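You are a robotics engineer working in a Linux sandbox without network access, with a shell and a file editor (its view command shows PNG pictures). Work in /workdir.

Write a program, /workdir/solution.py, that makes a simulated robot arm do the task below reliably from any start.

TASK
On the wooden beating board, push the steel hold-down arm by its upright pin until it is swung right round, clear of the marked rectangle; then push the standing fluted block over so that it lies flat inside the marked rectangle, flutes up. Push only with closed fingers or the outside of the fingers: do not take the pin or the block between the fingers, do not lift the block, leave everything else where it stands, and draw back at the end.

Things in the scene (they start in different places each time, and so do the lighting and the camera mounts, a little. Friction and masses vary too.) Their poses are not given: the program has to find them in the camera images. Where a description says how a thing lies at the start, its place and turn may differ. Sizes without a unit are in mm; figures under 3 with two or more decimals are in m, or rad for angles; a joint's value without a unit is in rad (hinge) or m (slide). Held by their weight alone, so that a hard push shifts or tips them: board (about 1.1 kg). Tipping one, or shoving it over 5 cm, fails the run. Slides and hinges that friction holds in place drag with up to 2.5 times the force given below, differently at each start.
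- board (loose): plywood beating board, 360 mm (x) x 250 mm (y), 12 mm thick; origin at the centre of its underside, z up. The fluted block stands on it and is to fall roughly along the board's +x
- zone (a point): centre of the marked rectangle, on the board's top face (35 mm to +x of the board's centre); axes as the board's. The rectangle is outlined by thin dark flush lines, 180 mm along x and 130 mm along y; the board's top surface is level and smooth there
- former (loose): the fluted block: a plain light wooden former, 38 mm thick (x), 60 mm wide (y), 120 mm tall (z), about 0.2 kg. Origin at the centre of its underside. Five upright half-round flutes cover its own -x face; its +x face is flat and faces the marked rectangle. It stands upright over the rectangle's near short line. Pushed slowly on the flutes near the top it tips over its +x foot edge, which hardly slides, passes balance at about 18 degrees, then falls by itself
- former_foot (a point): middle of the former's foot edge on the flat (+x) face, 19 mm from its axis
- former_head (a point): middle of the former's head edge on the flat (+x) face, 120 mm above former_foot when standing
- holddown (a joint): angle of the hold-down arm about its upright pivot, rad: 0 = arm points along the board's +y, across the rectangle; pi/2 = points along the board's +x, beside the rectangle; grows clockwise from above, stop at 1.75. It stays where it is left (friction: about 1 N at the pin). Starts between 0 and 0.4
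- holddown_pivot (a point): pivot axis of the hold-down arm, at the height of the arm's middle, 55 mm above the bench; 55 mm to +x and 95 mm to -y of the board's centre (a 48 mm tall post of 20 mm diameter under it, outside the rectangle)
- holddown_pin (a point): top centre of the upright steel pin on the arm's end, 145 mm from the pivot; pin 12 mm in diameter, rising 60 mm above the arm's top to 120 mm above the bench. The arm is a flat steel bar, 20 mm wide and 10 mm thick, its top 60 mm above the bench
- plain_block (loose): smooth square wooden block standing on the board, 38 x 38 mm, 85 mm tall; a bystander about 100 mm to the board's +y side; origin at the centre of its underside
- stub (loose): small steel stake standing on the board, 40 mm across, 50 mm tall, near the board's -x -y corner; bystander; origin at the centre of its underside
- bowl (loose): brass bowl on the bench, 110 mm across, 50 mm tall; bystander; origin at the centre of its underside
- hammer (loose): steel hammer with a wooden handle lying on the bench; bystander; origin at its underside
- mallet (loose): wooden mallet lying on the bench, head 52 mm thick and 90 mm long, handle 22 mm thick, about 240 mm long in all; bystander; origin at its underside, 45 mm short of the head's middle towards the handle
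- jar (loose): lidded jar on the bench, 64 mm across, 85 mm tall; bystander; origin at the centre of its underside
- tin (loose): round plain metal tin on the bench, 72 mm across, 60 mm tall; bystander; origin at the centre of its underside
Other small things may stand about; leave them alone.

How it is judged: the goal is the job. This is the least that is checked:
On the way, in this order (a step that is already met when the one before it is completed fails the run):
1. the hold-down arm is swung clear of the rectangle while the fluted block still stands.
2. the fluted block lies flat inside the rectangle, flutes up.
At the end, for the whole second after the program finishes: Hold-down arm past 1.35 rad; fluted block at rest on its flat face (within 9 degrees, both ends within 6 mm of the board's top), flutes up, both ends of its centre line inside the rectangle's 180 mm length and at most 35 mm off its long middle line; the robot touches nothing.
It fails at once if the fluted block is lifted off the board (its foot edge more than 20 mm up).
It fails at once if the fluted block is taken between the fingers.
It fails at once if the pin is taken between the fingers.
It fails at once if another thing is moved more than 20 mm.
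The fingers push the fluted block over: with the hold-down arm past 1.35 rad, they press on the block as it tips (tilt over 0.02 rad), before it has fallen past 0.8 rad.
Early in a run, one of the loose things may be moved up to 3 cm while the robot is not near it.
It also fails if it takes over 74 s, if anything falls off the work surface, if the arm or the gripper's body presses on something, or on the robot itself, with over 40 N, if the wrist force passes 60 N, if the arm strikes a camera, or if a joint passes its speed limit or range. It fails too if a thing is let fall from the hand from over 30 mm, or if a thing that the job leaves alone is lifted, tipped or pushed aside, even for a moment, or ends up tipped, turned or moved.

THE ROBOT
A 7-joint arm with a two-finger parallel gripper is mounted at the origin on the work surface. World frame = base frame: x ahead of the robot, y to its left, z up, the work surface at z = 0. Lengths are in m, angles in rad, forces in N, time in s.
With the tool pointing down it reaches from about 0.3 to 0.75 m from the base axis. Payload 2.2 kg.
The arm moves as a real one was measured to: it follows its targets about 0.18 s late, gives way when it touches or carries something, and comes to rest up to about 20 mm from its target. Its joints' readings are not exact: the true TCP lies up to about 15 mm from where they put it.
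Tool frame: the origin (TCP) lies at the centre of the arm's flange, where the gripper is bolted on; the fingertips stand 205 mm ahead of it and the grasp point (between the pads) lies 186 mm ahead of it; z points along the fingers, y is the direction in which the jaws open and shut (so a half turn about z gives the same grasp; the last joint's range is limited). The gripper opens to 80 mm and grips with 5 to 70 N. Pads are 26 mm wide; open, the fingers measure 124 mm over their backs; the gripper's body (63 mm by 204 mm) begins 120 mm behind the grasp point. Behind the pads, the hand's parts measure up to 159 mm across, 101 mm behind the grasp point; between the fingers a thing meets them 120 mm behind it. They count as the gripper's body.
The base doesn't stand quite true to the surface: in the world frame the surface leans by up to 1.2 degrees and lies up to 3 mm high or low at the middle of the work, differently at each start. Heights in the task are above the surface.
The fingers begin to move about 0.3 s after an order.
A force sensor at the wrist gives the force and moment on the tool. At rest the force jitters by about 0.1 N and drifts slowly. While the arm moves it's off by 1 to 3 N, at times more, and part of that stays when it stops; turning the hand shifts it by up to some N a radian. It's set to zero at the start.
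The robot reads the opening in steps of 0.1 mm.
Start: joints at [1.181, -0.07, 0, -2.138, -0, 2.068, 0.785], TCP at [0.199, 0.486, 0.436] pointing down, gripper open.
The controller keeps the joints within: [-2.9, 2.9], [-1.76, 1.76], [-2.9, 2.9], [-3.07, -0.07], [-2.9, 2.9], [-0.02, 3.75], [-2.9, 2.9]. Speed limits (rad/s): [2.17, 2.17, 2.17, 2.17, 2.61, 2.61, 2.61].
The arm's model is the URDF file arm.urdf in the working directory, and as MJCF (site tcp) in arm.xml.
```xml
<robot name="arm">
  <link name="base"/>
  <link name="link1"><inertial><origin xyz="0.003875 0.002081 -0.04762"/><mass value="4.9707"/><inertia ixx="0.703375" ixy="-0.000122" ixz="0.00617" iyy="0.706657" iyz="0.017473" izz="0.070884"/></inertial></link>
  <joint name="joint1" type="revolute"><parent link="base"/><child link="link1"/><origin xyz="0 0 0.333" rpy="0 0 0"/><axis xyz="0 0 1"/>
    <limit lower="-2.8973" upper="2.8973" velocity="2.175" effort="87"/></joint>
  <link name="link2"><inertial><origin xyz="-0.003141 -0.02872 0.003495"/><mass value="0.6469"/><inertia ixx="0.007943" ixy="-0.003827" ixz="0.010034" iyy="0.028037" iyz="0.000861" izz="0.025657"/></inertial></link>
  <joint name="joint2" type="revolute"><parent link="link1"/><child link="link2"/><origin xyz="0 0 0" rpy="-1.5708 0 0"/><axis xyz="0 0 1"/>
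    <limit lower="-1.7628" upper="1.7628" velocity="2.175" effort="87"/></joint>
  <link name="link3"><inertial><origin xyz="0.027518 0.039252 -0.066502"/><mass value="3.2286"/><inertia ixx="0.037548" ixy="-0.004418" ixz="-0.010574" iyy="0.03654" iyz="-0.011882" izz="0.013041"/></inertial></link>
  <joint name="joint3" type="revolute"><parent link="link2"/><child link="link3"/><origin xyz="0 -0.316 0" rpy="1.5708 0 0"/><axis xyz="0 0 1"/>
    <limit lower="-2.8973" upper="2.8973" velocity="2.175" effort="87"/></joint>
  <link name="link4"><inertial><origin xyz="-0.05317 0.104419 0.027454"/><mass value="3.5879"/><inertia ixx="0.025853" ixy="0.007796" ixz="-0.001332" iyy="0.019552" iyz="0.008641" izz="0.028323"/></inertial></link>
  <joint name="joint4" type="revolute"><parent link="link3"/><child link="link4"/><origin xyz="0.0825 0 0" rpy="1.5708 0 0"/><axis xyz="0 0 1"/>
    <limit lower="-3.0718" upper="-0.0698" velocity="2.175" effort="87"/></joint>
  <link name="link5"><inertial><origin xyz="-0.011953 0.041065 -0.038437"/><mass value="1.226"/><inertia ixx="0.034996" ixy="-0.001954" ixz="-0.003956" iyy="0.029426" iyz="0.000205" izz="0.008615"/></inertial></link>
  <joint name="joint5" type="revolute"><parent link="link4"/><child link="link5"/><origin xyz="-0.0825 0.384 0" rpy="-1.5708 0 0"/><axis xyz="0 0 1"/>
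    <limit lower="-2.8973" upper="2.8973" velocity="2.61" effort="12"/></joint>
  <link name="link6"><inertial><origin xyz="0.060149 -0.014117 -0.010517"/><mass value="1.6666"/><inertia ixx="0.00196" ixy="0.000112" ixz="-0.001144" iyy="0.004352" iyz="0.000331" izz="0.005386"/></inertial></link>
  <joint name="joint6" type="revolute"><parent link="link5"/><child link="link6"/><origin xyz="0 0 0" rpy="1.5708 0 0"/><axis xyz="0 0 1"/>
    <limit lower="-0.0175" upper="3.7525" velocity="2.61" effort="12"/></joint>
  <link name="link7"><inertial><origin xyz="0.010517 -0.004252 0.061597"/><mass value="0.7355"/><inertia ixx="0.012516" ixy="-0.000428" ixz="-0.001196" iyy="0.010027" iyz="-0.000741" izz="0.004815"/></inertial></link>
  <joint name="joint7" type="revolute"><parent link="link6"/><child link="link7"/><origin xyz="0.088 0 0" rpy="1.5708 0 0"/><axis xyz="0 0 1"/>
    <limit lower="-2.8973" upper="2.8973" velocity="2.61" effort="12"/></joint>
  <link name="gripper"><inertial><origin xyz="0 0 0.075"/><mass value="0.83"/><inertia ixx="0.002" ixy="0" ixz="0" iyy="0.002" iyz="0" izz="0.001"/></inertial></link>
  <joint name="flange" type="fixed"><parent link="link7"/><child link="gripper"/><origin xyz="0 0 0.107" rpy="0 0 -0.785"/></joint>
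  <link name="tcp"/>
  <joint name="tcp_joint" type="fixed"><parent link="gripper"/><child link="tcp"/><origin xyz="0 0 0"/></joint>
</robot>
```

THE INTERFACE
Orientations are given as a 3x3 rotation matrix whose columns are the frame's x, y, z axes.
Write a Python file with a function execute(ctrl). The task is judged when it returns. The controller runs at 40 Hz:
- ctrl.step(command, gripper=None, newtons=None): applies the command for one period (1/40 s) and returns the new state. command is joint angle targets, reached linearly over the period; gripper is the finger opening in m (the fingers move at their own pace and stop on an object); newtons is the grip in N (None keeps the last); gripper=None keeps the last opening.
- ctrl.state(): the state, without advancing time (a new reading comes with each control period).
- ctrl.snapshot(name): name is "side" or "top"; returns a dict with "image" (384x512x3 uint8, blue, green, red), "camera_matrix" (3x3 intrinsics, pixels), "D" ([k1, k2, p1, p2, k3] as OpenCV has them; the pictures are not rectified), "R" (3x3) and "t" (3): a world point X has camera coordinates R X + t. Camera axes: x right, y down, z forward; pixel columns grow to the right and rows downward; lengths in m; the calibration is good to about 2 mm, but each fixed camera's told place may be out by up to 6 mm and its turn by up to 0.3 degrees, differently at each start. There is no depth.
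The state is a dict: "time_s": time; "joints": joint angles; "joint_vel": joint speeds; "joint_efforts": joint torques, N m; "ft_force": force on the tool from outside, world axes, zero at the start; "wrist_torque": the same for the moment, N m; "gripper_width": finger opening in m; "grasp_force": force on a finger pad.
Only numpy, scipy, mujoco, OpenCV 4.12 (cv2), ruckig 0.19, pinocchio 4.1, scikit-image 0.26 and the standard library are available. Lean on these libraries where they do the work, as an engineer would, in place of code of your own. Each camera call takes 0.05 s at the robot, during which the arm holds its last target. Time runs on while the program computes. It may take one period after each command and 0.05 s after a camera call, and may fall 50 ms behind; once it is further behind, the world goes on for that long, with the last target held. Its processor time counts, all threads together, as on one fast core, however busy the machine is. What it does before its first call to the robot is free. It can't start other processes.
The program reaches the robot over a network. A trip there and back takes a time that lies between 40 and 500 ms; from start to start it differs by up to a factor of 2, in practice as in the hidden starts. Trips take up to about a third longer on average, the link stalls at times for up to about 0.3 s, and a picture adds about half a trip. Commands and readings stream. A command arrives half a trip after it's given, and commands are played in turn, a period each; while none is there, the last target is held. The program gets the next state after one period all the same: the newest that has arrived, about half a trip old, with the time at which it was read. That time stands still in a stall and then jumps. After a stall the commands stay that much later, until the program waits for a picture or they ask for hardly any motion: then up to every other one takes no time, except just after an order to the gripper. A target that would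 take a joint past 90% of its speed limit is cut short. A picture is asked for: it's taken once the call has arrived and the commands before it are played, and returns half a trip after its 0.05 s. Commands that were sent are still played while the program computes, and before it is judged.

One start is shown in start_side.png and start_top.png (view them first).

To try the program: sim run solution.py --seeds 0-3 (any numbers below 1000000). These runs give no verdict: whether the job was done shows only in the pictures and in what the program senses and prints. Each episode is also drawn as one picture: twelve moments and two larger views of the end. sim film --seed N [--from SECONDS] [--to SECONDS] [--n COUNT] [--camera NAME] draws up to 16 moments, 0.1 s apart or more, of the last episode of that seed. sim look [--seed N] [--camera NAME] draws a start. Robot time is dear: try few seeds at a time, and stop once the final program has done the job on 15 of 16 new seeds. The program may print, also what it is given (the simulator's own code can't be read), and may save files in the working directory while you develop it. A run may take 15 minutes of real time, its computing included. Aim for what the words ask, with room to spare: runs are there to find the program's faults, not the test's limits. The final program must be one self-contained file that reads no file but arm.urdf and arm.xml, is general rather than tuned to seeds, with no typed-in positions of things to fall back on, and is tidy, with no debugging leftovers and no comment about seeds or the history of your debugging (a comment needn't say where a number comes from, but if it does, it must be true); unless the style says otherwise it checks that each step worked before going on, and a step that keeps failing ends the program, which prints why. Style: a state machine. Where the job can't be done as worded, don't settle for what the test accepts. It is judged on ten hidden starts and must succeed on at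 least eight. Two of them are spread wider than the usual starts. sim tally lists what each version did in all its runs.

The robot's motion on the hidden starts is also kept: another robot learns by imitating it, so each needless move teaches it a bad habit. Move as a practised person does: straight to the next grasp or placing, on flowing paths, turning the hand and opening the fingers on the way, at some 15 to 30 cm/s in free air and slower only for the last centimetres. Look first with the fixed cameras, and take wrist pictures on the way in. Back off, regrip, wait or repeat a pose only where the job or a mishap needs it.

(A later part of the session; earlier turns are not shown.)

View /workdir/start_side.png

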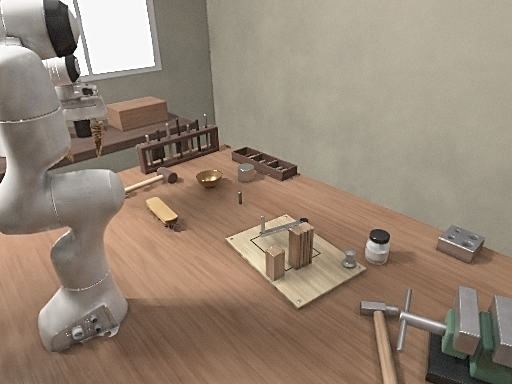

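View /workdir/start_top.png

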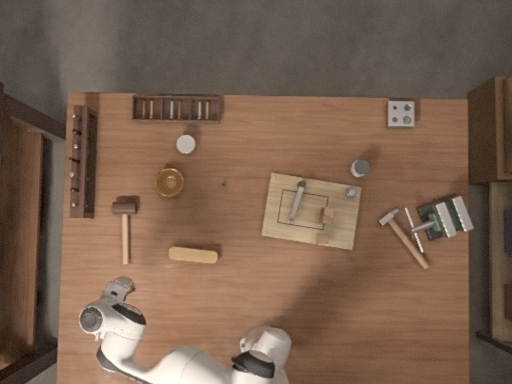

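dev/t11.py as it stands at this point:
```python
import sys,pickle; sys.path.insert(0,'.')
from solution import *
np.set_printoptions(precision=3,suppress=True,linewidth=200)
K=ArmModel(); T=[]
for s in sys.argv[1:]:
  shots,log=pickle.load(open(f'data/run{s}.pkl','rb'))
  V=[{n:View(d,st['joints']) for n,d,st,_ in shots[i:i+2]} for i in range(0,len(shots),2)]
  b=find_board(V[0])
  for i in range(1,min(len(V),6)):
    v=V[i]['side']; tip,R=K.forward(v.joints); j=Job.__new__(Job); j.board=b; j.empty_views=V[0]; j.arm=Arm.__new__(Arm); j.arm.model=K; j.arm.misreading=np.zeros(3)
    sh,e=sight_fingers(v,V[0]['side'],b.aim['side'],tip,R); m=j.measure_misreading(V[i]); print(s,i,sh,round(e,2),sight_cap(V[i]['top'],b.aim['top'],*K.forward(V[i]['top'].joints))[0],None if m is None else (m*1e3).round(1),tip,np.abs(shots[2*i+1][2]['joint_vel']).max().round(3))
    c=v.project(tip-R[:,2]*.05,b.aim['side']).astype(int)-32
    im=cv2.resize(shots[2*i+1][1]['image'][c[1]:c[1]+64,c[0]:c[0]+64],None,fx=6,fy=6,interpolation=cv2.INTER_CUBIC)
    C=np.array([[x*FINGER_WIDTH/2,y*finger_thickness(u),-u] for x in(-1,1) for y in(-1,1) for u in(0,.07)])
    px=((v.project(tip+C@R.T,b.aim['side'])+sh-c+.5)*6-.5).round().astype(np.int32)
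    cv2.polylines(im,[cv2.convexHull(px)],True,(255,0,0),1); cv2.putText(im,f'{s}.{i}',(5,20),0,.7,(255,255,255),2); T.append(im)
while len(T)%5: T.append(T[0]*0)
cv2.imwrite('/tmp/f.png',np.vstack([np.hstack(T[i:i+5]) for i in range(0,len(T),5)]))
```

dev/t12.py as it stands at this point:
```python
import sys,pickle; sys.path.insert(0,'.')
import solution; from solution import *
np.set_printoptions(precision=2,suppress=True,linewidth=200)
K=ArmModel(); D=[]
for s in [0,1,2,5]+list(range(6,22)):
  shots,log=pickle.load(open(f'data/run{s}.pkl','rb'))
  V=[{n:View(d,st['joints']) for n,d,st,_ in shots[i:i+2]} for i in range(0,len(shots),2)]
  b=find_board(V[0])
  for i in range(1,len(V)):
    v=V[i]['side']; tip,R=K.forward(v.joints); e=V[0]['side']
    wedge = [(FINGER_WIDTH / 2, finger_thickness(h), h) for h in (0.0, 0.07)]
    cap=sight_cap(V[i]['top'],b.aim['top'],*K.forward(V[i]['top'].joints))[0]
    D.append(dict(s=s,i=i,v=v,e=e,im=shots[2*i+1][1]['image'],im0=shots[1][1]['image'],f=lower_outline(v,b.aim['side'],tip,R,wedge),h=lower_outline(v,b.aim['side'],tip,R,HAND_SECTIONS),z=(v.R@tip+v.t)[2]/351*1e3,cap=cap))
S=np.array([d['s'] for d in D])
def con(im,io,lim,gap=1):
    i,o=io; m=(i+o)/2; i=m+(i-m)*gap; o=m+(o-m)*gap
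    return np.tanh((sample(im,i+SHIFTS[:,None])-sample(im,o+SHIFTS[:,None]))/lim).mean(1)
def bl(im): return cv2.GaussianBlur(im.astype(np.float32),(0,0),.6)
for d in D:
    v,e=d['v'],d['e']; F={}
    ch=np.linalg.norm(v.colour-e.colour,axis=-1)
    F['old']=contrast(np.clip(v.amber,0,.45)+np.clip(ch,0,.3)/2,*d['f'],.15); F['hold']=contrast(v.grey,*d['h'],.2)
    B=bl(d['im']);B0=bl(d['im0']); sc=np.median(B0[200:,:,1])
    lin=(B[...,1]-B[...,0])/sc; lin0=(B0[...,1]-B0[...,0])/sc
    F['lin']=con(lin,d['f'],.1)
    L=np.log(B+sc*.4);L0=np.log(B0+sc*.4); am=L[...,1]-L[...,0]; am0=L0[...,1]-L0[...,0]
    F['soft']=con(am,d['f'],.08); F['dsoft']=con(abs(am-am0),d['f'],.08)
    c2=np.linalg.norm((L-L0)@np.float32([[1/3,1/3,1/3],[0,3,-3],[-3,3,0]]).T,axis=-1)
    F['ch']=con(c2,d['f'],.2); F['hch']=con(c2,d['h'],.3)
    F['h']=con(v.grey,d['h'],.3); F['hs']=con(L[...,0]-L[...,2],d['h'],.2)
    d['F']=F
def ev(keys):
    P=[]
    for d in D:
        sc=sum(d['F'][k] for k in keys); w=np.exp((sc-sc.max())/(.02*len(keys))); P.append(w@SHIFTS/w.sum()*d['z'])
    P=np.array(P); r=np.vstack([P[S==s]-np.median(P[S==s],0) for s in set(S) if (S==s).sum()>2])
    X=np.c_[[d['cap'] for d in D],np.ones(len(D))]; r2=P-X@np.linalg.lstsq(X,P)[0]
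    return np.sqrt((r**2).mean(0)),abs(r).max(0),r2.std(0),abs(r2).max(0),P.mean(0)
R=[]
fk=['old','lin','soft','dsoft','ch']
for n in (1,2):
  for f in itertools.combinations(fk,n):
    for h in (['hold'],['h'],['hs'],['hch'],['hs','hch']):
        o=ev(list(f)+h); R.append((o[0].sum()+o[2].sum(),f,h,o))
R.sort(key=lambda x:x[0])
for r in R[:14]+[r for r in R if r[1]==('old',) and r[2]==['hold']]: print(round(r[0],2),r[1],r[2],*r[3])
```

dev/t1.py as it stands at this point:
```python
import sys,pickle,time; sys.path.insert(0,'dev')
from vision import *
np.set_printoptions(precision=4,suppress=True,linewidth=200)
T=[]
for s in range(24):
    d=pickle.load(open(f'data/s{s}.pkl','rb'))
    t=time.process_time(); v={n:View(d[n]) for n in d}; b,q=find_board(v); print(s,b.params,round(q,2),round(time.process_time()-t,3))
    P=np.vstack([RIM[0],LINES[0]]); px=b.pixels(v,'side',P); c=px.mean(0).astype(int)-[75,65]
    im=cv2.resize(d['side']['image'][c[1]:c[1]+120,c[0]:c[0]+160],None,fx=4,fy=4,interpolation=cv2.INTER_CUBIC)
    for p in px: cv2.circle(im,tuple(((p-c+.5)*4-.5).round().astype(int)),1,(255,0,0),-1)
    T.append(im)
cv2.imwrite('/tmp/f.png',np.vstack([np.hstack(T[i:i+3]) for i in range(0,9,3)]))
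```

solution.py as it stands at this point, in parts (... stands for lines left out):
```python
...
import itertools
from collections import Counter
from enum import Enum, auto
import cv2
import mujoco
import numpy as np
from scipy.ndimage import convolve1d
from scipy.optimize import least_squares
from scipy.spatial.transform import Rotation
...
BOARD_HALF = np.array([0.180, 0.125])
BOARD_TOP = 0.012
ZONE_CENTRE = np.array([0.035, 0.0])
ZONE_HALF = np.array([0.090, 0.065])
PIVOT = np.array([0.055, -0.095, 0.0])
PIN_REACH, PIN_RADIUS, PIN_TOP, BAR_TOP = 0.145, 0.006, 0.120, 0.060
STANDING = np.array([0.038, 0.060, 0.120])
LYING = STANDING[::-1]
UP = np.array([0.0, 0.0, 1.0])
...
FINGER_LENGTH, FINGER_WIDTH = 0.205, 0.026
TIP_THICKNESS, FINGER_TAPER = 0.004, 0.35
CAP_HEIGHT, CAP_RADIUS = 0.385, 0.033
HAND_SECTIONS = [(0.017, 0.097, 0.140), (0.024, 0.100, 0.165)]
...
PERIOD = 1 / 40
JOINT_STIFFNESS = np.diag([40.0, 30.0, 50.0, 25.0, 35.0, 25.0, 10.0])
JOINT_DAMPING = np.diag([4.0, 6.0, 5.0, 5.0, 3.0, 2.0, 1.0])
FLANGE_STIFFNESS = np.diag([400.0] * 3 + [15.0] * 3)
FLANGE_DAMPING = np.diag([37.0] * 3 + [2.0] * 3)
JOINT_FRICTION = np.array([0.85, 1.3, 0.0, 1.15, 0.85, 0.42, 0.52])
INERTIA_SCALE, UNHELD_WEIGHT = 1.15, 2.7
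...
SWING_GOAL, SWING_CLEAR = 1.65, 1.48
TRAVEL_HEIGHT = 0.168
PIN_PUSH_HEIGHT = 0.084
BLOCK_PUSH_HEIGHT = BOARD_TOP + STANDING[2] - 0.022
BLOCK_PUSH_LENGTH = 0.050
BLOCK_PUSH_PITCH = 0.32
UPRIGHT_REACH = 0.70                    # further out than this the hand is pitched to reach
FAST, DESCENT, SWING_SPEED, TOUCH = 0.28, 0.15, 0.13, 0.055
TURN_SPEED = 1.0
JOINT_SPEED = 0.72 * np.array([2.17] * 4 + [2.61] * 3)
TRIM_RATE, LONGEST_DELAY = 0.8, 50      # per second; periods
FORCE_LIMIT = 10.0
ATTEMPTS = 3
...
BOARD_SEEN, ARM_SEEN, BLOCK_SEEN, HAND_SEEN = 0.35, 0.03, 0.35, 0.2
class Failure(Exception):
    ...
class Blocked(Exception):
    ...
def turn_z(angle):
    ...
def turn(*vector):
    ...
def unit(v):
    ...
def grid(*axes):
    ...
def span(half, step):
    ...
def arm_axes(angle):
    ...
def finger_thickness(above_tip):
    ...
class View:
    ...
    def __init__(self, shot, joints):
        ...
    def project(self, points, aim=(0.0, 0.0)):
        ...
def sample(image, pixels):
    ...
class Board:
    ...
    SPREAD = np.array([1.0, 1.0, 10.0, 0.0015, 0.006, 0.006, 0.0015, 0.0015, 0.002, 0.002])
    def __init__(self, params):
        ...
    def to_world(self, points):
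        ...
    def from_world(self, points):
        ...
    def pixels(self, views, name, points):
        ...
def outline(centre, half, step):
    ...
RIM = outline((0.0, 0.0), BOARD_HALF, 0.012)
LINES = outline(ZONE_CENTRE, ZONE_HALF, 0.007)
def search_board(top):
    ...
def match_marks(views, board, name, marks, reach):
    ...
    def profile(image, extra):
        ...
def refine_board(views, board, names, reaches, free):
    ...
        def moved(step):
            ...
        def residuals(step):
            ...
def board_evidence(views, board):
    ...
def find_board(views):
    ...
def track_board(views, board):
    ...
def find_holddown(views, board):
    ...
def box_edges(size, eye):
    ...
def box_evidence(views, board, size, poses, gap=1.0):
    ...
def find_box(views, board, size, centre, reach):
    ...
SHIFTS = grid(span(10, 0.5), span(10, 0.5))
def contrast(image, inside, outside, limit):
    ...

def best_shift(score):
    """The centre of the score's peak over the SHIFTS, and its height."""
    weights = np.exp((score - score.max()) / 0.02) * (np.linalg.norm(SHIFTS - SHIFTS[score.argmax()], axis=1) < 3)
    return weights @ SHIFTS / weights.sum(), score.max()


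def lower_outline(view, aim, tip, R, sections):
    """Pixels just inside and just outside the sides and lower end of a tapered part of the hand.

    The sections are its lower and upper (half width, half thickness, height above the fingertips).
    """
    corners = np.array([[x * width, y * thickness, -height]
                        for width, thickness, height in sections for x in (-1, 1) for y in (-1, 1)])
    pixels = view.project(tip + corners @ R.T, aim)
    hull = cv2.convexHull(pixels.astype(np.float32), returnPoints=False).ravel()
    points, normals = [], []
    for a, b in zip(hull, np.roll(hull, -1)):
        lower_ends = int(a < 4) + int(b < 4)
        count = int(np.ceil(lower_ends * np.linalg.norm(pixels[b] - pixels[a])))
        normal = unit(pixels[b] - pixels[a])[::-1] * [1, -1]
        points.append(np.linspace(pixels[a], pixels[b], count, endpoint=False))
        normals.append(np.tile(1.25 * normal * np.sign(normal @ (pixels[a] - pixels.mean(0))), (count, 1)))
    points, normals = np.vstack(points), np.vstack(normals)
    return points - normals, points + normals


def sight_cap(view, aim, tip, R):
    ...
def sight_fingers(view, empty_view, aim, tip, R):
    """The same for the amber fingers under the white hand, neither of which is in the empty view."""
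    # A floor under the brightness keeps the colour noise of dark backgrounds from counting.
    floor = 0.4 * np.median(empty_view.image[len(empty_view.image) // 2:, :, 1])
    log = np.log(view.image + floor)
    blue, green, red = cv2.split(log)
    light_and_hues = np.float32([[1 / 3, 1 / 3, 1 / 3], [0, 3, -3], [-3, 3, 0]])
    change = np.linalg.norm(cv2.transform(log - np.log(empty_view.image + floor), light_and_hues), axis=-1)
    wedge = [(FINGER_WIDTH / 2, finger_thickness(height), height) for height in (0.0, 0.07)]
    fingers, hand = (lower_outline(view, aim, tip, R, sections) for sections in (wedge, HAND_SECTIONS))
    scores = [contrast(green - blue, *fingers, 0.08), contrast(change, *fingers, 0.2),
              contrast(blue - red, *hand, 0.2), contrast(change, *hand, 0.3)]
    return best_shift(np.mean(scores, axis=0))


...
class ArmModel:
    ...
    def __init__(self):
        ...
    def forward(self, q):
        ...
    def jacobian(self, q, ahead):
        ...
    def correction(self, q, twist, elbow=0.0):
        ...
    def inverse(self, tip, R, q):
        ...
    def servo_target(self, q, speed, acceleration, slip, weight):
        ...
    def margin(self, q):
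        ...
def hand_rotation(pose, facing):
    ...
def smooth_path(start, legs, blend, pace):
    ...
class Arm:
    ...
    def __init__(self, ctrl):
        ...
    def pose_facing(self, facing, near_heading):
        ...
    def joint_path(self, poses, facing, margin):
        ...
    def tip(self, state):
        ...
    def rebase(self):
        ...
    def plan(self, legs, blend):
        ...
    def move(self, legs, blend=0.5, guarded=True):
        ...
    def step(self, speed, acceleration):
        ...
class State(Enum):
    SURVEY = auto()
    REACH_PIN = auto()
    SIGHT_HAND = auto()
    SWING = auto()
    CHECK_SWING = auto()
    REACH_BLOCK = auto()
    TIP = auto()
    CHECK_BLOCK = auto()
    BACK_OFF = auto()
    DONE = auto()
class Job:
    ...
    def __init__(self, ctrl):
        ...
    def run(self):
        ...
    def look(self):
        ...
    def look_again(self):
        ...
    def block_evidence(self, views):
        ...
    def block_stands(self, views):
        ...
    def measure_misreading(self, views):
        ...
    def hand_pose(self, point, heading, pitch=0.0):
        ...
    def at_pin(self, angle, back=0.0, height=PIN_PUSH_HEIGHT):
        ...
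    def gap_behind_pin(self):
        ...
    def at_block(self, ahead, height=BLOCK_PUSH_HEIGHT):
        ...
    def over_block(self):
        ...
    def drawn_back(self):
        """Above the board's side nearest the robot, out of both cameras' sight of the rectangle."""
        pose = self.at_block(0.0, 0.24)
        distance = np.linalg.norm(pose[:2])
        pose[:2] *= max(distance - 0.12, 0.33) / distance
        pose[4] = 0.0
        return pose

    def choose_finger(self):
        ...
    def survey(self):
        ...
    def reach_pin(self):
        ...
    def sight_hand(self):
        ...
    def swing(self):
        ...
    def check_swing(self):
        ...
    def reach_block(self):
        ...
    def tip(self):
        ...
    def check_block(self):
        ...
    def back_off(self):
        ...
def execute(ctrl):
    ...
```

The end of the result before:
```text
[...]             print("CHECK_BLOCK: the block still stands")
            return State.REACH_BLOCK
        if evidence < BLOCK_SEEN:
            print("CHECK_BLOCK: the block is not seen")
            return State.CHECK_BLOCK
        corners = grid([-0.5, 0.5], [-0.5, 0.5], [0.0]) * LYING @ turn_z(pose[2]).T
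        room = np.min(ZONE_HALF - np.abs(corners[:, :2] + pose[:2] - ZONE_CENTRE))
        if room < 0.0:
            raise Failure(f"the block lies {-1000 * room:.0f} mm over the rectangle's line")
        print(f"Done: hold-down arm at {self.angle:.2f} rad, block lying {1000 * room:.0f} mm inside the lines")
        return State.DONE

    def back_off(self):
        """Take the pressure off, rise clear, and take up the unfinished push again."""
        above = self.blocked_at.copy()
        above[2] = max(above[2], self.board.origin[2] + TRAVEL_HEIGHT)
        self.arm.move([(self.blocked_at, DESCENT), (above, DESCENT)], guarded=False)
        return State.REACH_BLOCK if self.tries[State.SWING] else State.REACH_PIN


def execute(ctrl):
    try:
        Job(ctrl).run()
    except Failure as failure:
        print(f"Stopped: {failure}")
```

```bash
cd /workdir; python - <<'E'
s=open('dev/t12.py').read()
s=s[:s.index("for d in D:\n    v,e")]+'''
for d in D:
    F={}; B=d['v'].image;B0=d['e'].image; sc=np.median(B0[192:,:,1])
    L=np.log(B+sc*.4);L0=np.log(B0+sc*.4); am=L[...,1]-L[...,0]
    c2=np.linalg.norm((L-L0)@np.float32([[1/3,1/3,1/3],[0,3,-3],[-3,3,0]]).T,axis=-1)
    for g in (1,1.5,2):
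      for k in (1,2):
        F['soft',g,k]=con(am,d['f'],.08*k,g); F['ch',g,k]=con(c2,d['f'],.2*k,g); F['hch',g,k]=con(c2,d['h'],.3*k,g); F['hs',g,k]=con(L[...,0]-L[...,2],d['h'],.2*k,g)
    d['F']=F
def ev(W,T):
    P=[]
    for d in D:
        sc=sum(d['F'][k]*w for k,w in W.items())/sum(W.values()); w=np.exp((sc-sc.max())/T); P.append(w@SHIFTS/w.sum()*d['z'])
    P=np.array(P); r=np.vstack([P[S==s]-np.median(P[S==s],0) for s in set(S) if (S==s).sum()>2])
    X=np.c_[[d['cap'] for d in D],np.ones(len(D))]; r2=P-X@np.linalg.lstsq(X,P)[0]
    return np.sqrt((r**2).mean(0)),abs(r).max(0),r2.std(0),abs(r2).max(0),P.mean(0)
R=[]
for gf,gh,k,wc,T in itertools.product((1,1.5,2),(1,1.5,2),(1,2),(0,.5,1),(.02,.04)):
    o=ev({('soft',gf,k):1,('ch',gf,k):wc,('hch',gh,k):1,('hs',gh,k):1},T); R.append((o[1]@[2,1]+o[3]@[2,1],(gf,gh,k,wc,T),o))
R.sort(key=lambda x:x[0])
for r in R[:15]+[r for r in R if r[1]==(1,1,1,1,.02)]: print(round(r[0],1),r[1],*r[2])
'''
open('dev/t13.py','w').write(s)
E
python dev/t13.py
```

```text
29.2 (2, 1.5, 1, 1, 0.02) [1.58 1.7 ] [5.43 3.74] [1.81 2.51] [4.67 5.27] [-9.6  2.3]
29.9 (2, 1.5, 2, 1, 0.02) [1.39 1.58] [4.85 4.34] [1.76 2.64] [4.03 7.83] [-9.54  2.07]
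30.0 (2, 1, 1, 1, 0.04) [1.45 1.48] [5.23 3.5 ] [1.81 2.57] [4.17 7.66] [-9.29  1.91]
30.2 (2, 2, 2, 1, 0.02) [1.45 1.79] [4.49 5.73] [1.78 2.73] [3.75 7.96] [-9.63  2.23]
30.6 (2, 1.5, 1, 1, 0.04) [1.45 1.6 ] [5.19 4.  ] [1.82 2.56] [4.12 7.94] [-9.38  2.  ]
30.6 (2, 1, 1, 0.5, 0.04) [1.52 1.53] [5.28 3.87] [1.84 2.38] [4.56 7.09] [-9.16  1.99]
30.7 (2, 2, 2, 0.5, 0.02) [1.42 1.89] [4.64 5.34] [1.81 2.58] [4.3  7.44] [-9.58  2.28]
30.7 (2, 1.5, 2, 0.5, 0.02) [1.41 1.58] [5.14 3.71] [1.76 2.44] [4.72 7.23] [-9.46  2.14]
30.8 (2, 1, 1, 1, 0.02) [1.65 1.52] [5.89 3.6 ] [1.86 2.48] [4.92 5.58] [-9.51  2.33]
30.8 (2, 1.5, 1, 0.5, 0.02) [1.56 1.68] [5.7  3.66] [1.81 2.4 ] [5.4  4.95] [-9.49  2.34]
31.1 (2, 1, 2, 1, 0.02) [1.44 1.56] [5.13 4.47] [1.78 2.74] [4.21 7.96] [-9.42  1.89]
31.2 (2, 2, 1, 1, 0.02) [1.66 2.08] [5.33 6.01] [1.85 2.73] [4.58 5.32] [-9.68  2.34]
31.3 (2, 1.5, 1, 0.5, 0.04) [1.46 1.76] [5.15 4.13] [1.85 2.45] [4.74 7.38] [-9.26  2.02]
31.7 (2, 2, 1, 0.5, 0.02) [1.59 2.14] [5.35 5.91] [1.84 2.63] [4.8  5.49] [-9.6   2.38]
31.9 (2, 1, 2, 0.5, 0.02) [1.51 1.48] [5.43 3.94] [1.79 2.45] [4.88 7.37] [-9.3   2.06]
35.3 (1, 1, 1, 1, 0.02) [1.64 1.06] [7.47 2.84] [1.81 2.42] [5.78 5.94] [-8.99  2.74]
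```

```bash
cd /workdir; python - <<'E'
s=open('solution.py').read()
def rep(a,b):
    global s
    assert s.count(a)==1,(a,s.count(a)); s=s.replace(a,b)
rep("def lower_outline(view, aim, tip, R, sections):","def lower_outline(view, aim, tip, R, sections, gap):")
rep('"""Pixels just inside and just outside the sides','"""Points `gap` pixels inside and outside the sides')
rep("np.tile(1.25 * normal","np.tile(gap * normal")
rep("    fingers, hand = (lower_outline(view, aim, tip, R, sections) for sections in (wedge, HAND_SECTIONS))\n","    fingers = lower_outline(view, aim, tip, R, wedge, 2.5)\n    hand = lower_outline(view, aim, tip, R, HAND_SECTIONS, 1.9)\n")
rep("Above the board's side nearest the robot, out of both cameras' sight of the rectangle.","Up and towards the robot, leaving both cameras a view of the fallen block.")
open('solution.py','w').write(s)
E
python dev/t11.py 0 13 | cut -c1-68; sim run solution.py --seeds 100-107 | grep -v printed
```

```text
0 1 [-2.204  2.007] 0.66 [-0.656  0.101] [-3.6  4.4 -6.8] [ 0.539 -0
0 2 [-2.524  2.051] 0.58 [-1.727 -0.131] [-2.5  5.7 -7.4] [ 0.532 -0
0 3 [-3.849  1.274] 0.52 [-0.383  0.195] [-7.2  7.4 -4.4] [0.612 0.0
0 4 [-2.615  0.688] 0.49 [-1.378 -0.111] [-2.6  5.9 -3.3] [ 0.54  -0
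0 5 [-2.405  1.754] 0.62 [-0.566 -1.013] [-2.4  4.9 -5.6] [ 0.434 -0
13 1 [-1.831 -0.808] 0.62 [-1.164  0.503] [-3.1  4.4  2.3] [0.435 0.
13 2 [-2.821  0.624] 0.64 [-1.788  0.428] [-4.2  6.7 -3. ] [ 0.456 -
13 3 [-3.554 -0.707] 0.38 [-1.173 -0.447] [-4.7  7.4  1.1] [ 0.34  -
seed 100: ran (15.02 s, 0.5 s of it while the program computed)
  peaks (forces smoothed over 0.04 s; joint_speed as a share of its limit): {'wrist_N': 2.35, 'joint_speed': 0.7}
    Done: hold-down arm at 1.55 rad, block lying 19 mm inside the lines
seed 101: ran (15.2 s, 0.53 s of it while the program computed)
  peaks (forces smoothed over 0.04 s; joint_speed as a share of its limit): {'wrist_N': 2.23, 'joint_speed': 0.66}
    Done: hold-down arm at 1.61 rad, block lying 24 mm inside the lines
seed 102: ran (15.12 s, 0.56 s of it while the program computed)
  peaks (forces smoothed over 0.04 s; joint_speed as a share of its limit): {'wrist_N': 3.25, 'joint_speed': 0.68}
    Done: hold-down arm at 1.56 rad, block lying 30 mm inside the lines
seed 103: ran (16.19 s, 0.53 s of it while the program computed)
  peaks (forces smoothed over 0.04 s; joint_speed as a share of its limit): {'wrist_N': 2.3, 'joint_speed': 0.65}
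    Done: hold-down arm at 1.63 rad, block lying 26 mm inside the lines
seed 104: ran (15.22 s, 0.53 s of it while the program computed)
  peaks (forces smoothed over 0.04 s; joint_speed as a share of its limit): {'wrist_N': 2.68, 'joint_speed': 0.69}
    Done: hold-down arm at 1.56 rad, block lying 27 mm inside the lines
seed 105: ran (15.42 s, 0.54 s of it while the program computed)
  peaks (forces smoothed over 0.04 s; joint_speed as a share of its limit): {'wrist_N': 2.24, 'joint_speed': 0.68}
    Done: hold-down arm at 1.62 rad, block lying 27 mm inside the lines
seed 106: ran (15.56 s, 0.47 s of it while the program computed)
  peaks (forces smoothed over 0.04 s; joint_speed as a share of its limit): {'wrist_N': 2.8, 'joint_speed': 0.66}
    Done: hold-down arm at 1.60 rad, block lying 20 mm inside the lines
seed 107: ran (15.77 s, 0.5 s of it while the program computed)
  peaks (forces smoothed over 0.04 s; joint_speed as a share of its limit): {'wrist_N': 2.56, 'joint_speed': 0.67}
    Done: hold-down arm at 1.58 rad, block lying 25 mm inside the lines
seed 100 drawn, picture: /workdir/pics/film_63_100.png
seed 101 drawn, picture: /workdir/pics/film_63_101.png
seed 102 drawn, picture: /workdir/pics/film_63_102.png
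seed 103 drawn, picture: /workdir/pics/film_63_103.png
seed 104 drawn, picture: /workdir/pics/film_63_104.png
seed 105 drawn, picture: /workdir/pics/film_63_105.png
seed 106 drawn, picture: /workdir/pics/film_63_106.png
seed 107 drawn, picture: /workdir/pics/film_63_107.png
8 run
```

```bash
cd /workdir; sim run solution.py --seeds 108-115 | grep -v -e printed -e drawn; sim tally solution.py | tail -3; python - <<'E'
import cv2,numpy as np,glob
T=[]
for s in range(100,116):
    im=cv2.imread(glob.glob(f'pics/film_*_{s}.png')[0]); e=im[675:]
    t=np.hstack([e[150:340,210:440],e[170:360,800:1050]]); t=cv2.convertScaleAbs(t,alpha=130/t.mean()); cv2.putText(t,str(s),(4,18),0,.6,(255,255,255),2); T.append(t)
cv2.imwrite('/tmp/f.png',np.vstack([np.hstack(T[i:i+4]) for i in range(0,16,4)]))
E
```

View /tmp/f.png

```text
seed 108: ran (15.23 s, 0.56 s of it while the program computed)
  peaks (forces smoothed over 0.04 s; joint_speed as a share of its limit): {'wrist_N': 2.06, 'joint_speed': 0.69}
    Done: hold-down arm at 1.65 rad, block lying 24 mm inside the lines
seed 109: ran (16.54 s, 0.57 s of it while the program computed)
  peaks (forces smoothed over 0.04 s; joint_speed as a share of its limit): {'wrist_N': 2.87, 'joint_speed': 0.68}
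    Done: hold-down arm at 1.59 rad, block lying 27 mm inside the lines
seed 110: ran (15.47 s, 0.51 s of it while the program computed)
  peaks (forces smoothed over 0.04 s; joint_speed as a share of its limit): {'wrist_N': 2.26, 'joint_speed': 0.67}
    Done: hold-down arm at 1.59 rad, block lying 20 mm inside the lines
seed 111: ran (15.94 s, 0.53 s of it while the program computed)
  peaks (forces smoothed over 0.04 s; joint_speed as a share of its limit): {'wrist_N': 2.64, 'joint_speed': 0.67}
    Done: hold-down arm at 1.63 rad, block lying 26 mm inside the lines
seed 112: ran (14.92 s, 0.48 s of it while the program computed)
  peaks (forces smoothed over 0.04 s; joint_speed as a share of its limit): {'wrist_N': 2.51, 'joint_speed': 0.7}
    Done: hold-down arm at 1.61 rad, block lying 22 mm inside the lines
seed 113: ran (14.79 s, 0.54 s of it while the program computed)
  peaks (forces smoothed over 0.04 s; joint_speed as a share of its limit): {'wrist_N': 2.49, 'joint_speed': 0.71}
    Done: hold-down arm at 1.58 rad, block lying 20 mm inside the lines
seed 114: ran (14.87 s, 0.53 s of it while the program computed)
  peaks (forces smoothed over 0.04 s; joint_speed as a share of its limit): {'wrist_N': 3.75, 'joint_speed': 0.68}
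    Done: hold-down arm at 1.58 rad, block lying 29 mm inside the lines
seed 115: ran (15.97 s, 0.52 s of it while the program computed)
  peaks (forces smoothed over 0.04 s; joint_speed as a share of its limit): {'wrist_N': 2.24, 'joint_speed': 0.67}
    Done: hold-down arm at 1.58 rad, block lying 22 mm inside the lines
8 run
version 8, dev/logged.py: 1 runs, on seeds 0; peak wrist force 3 N, highest fall 0 mm, largest shift of a thing to be left alone 0 mm
version 9, dev/logged.py: 1 runs, on seeds 11; peak wrist force 2 N, highest fall 0 mm, largest shift of a thing to be left alone 0 mm
version 10, solution.py as it stands: 16 runs, on seeds 100-115; peak wrist force 4 N, highest fall 0 mm, largest shift of a thing to be left alone 0 mm
```

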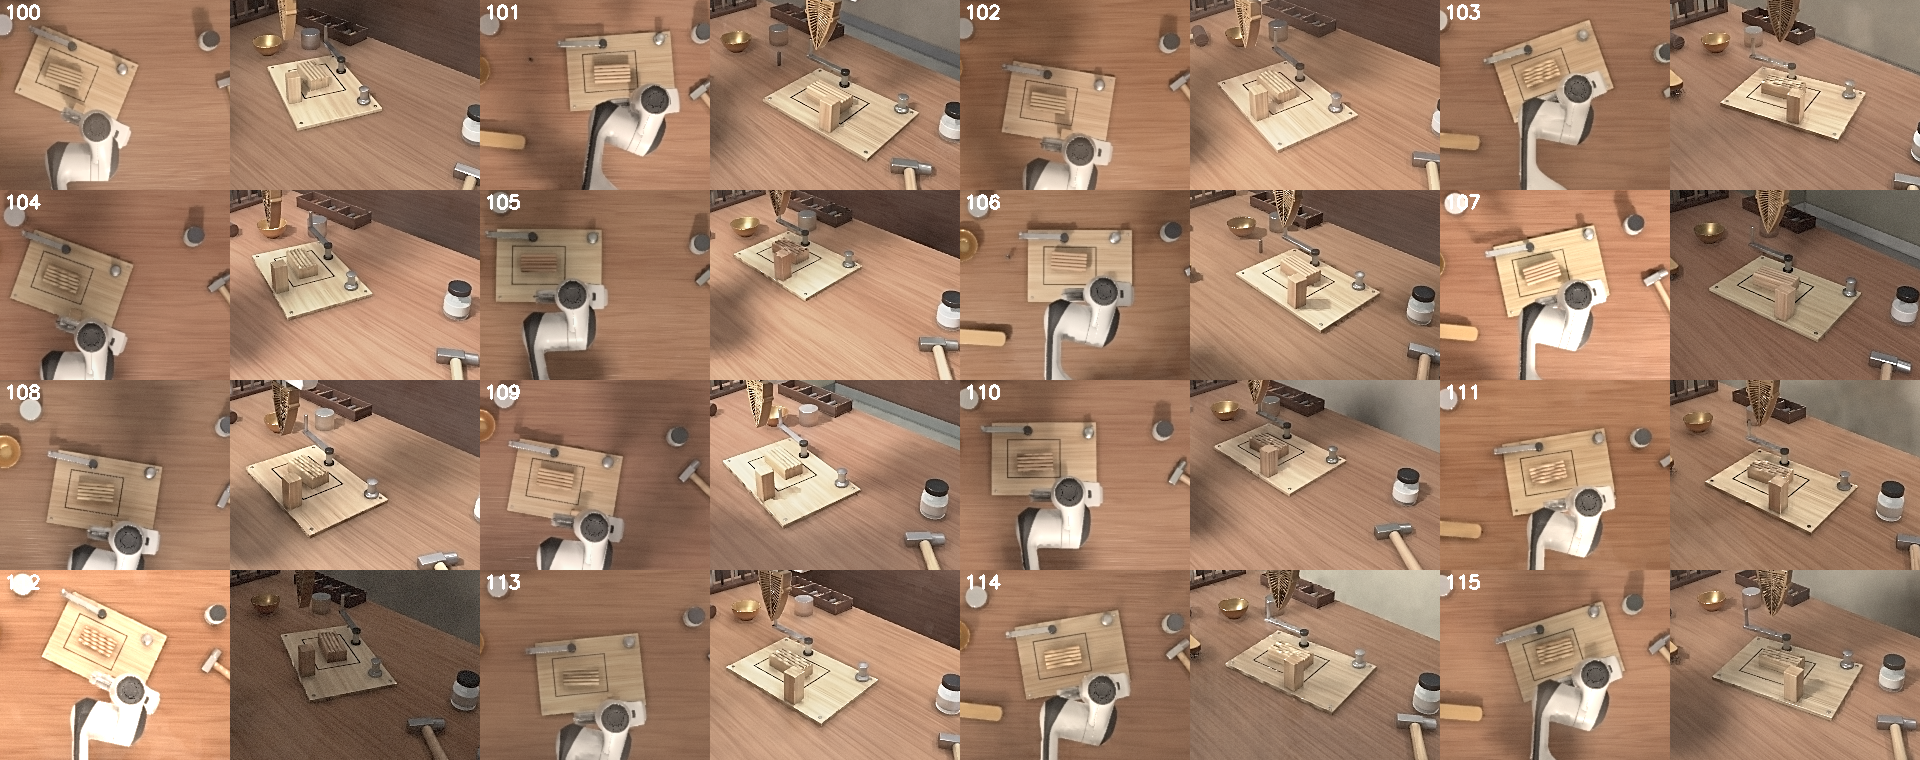

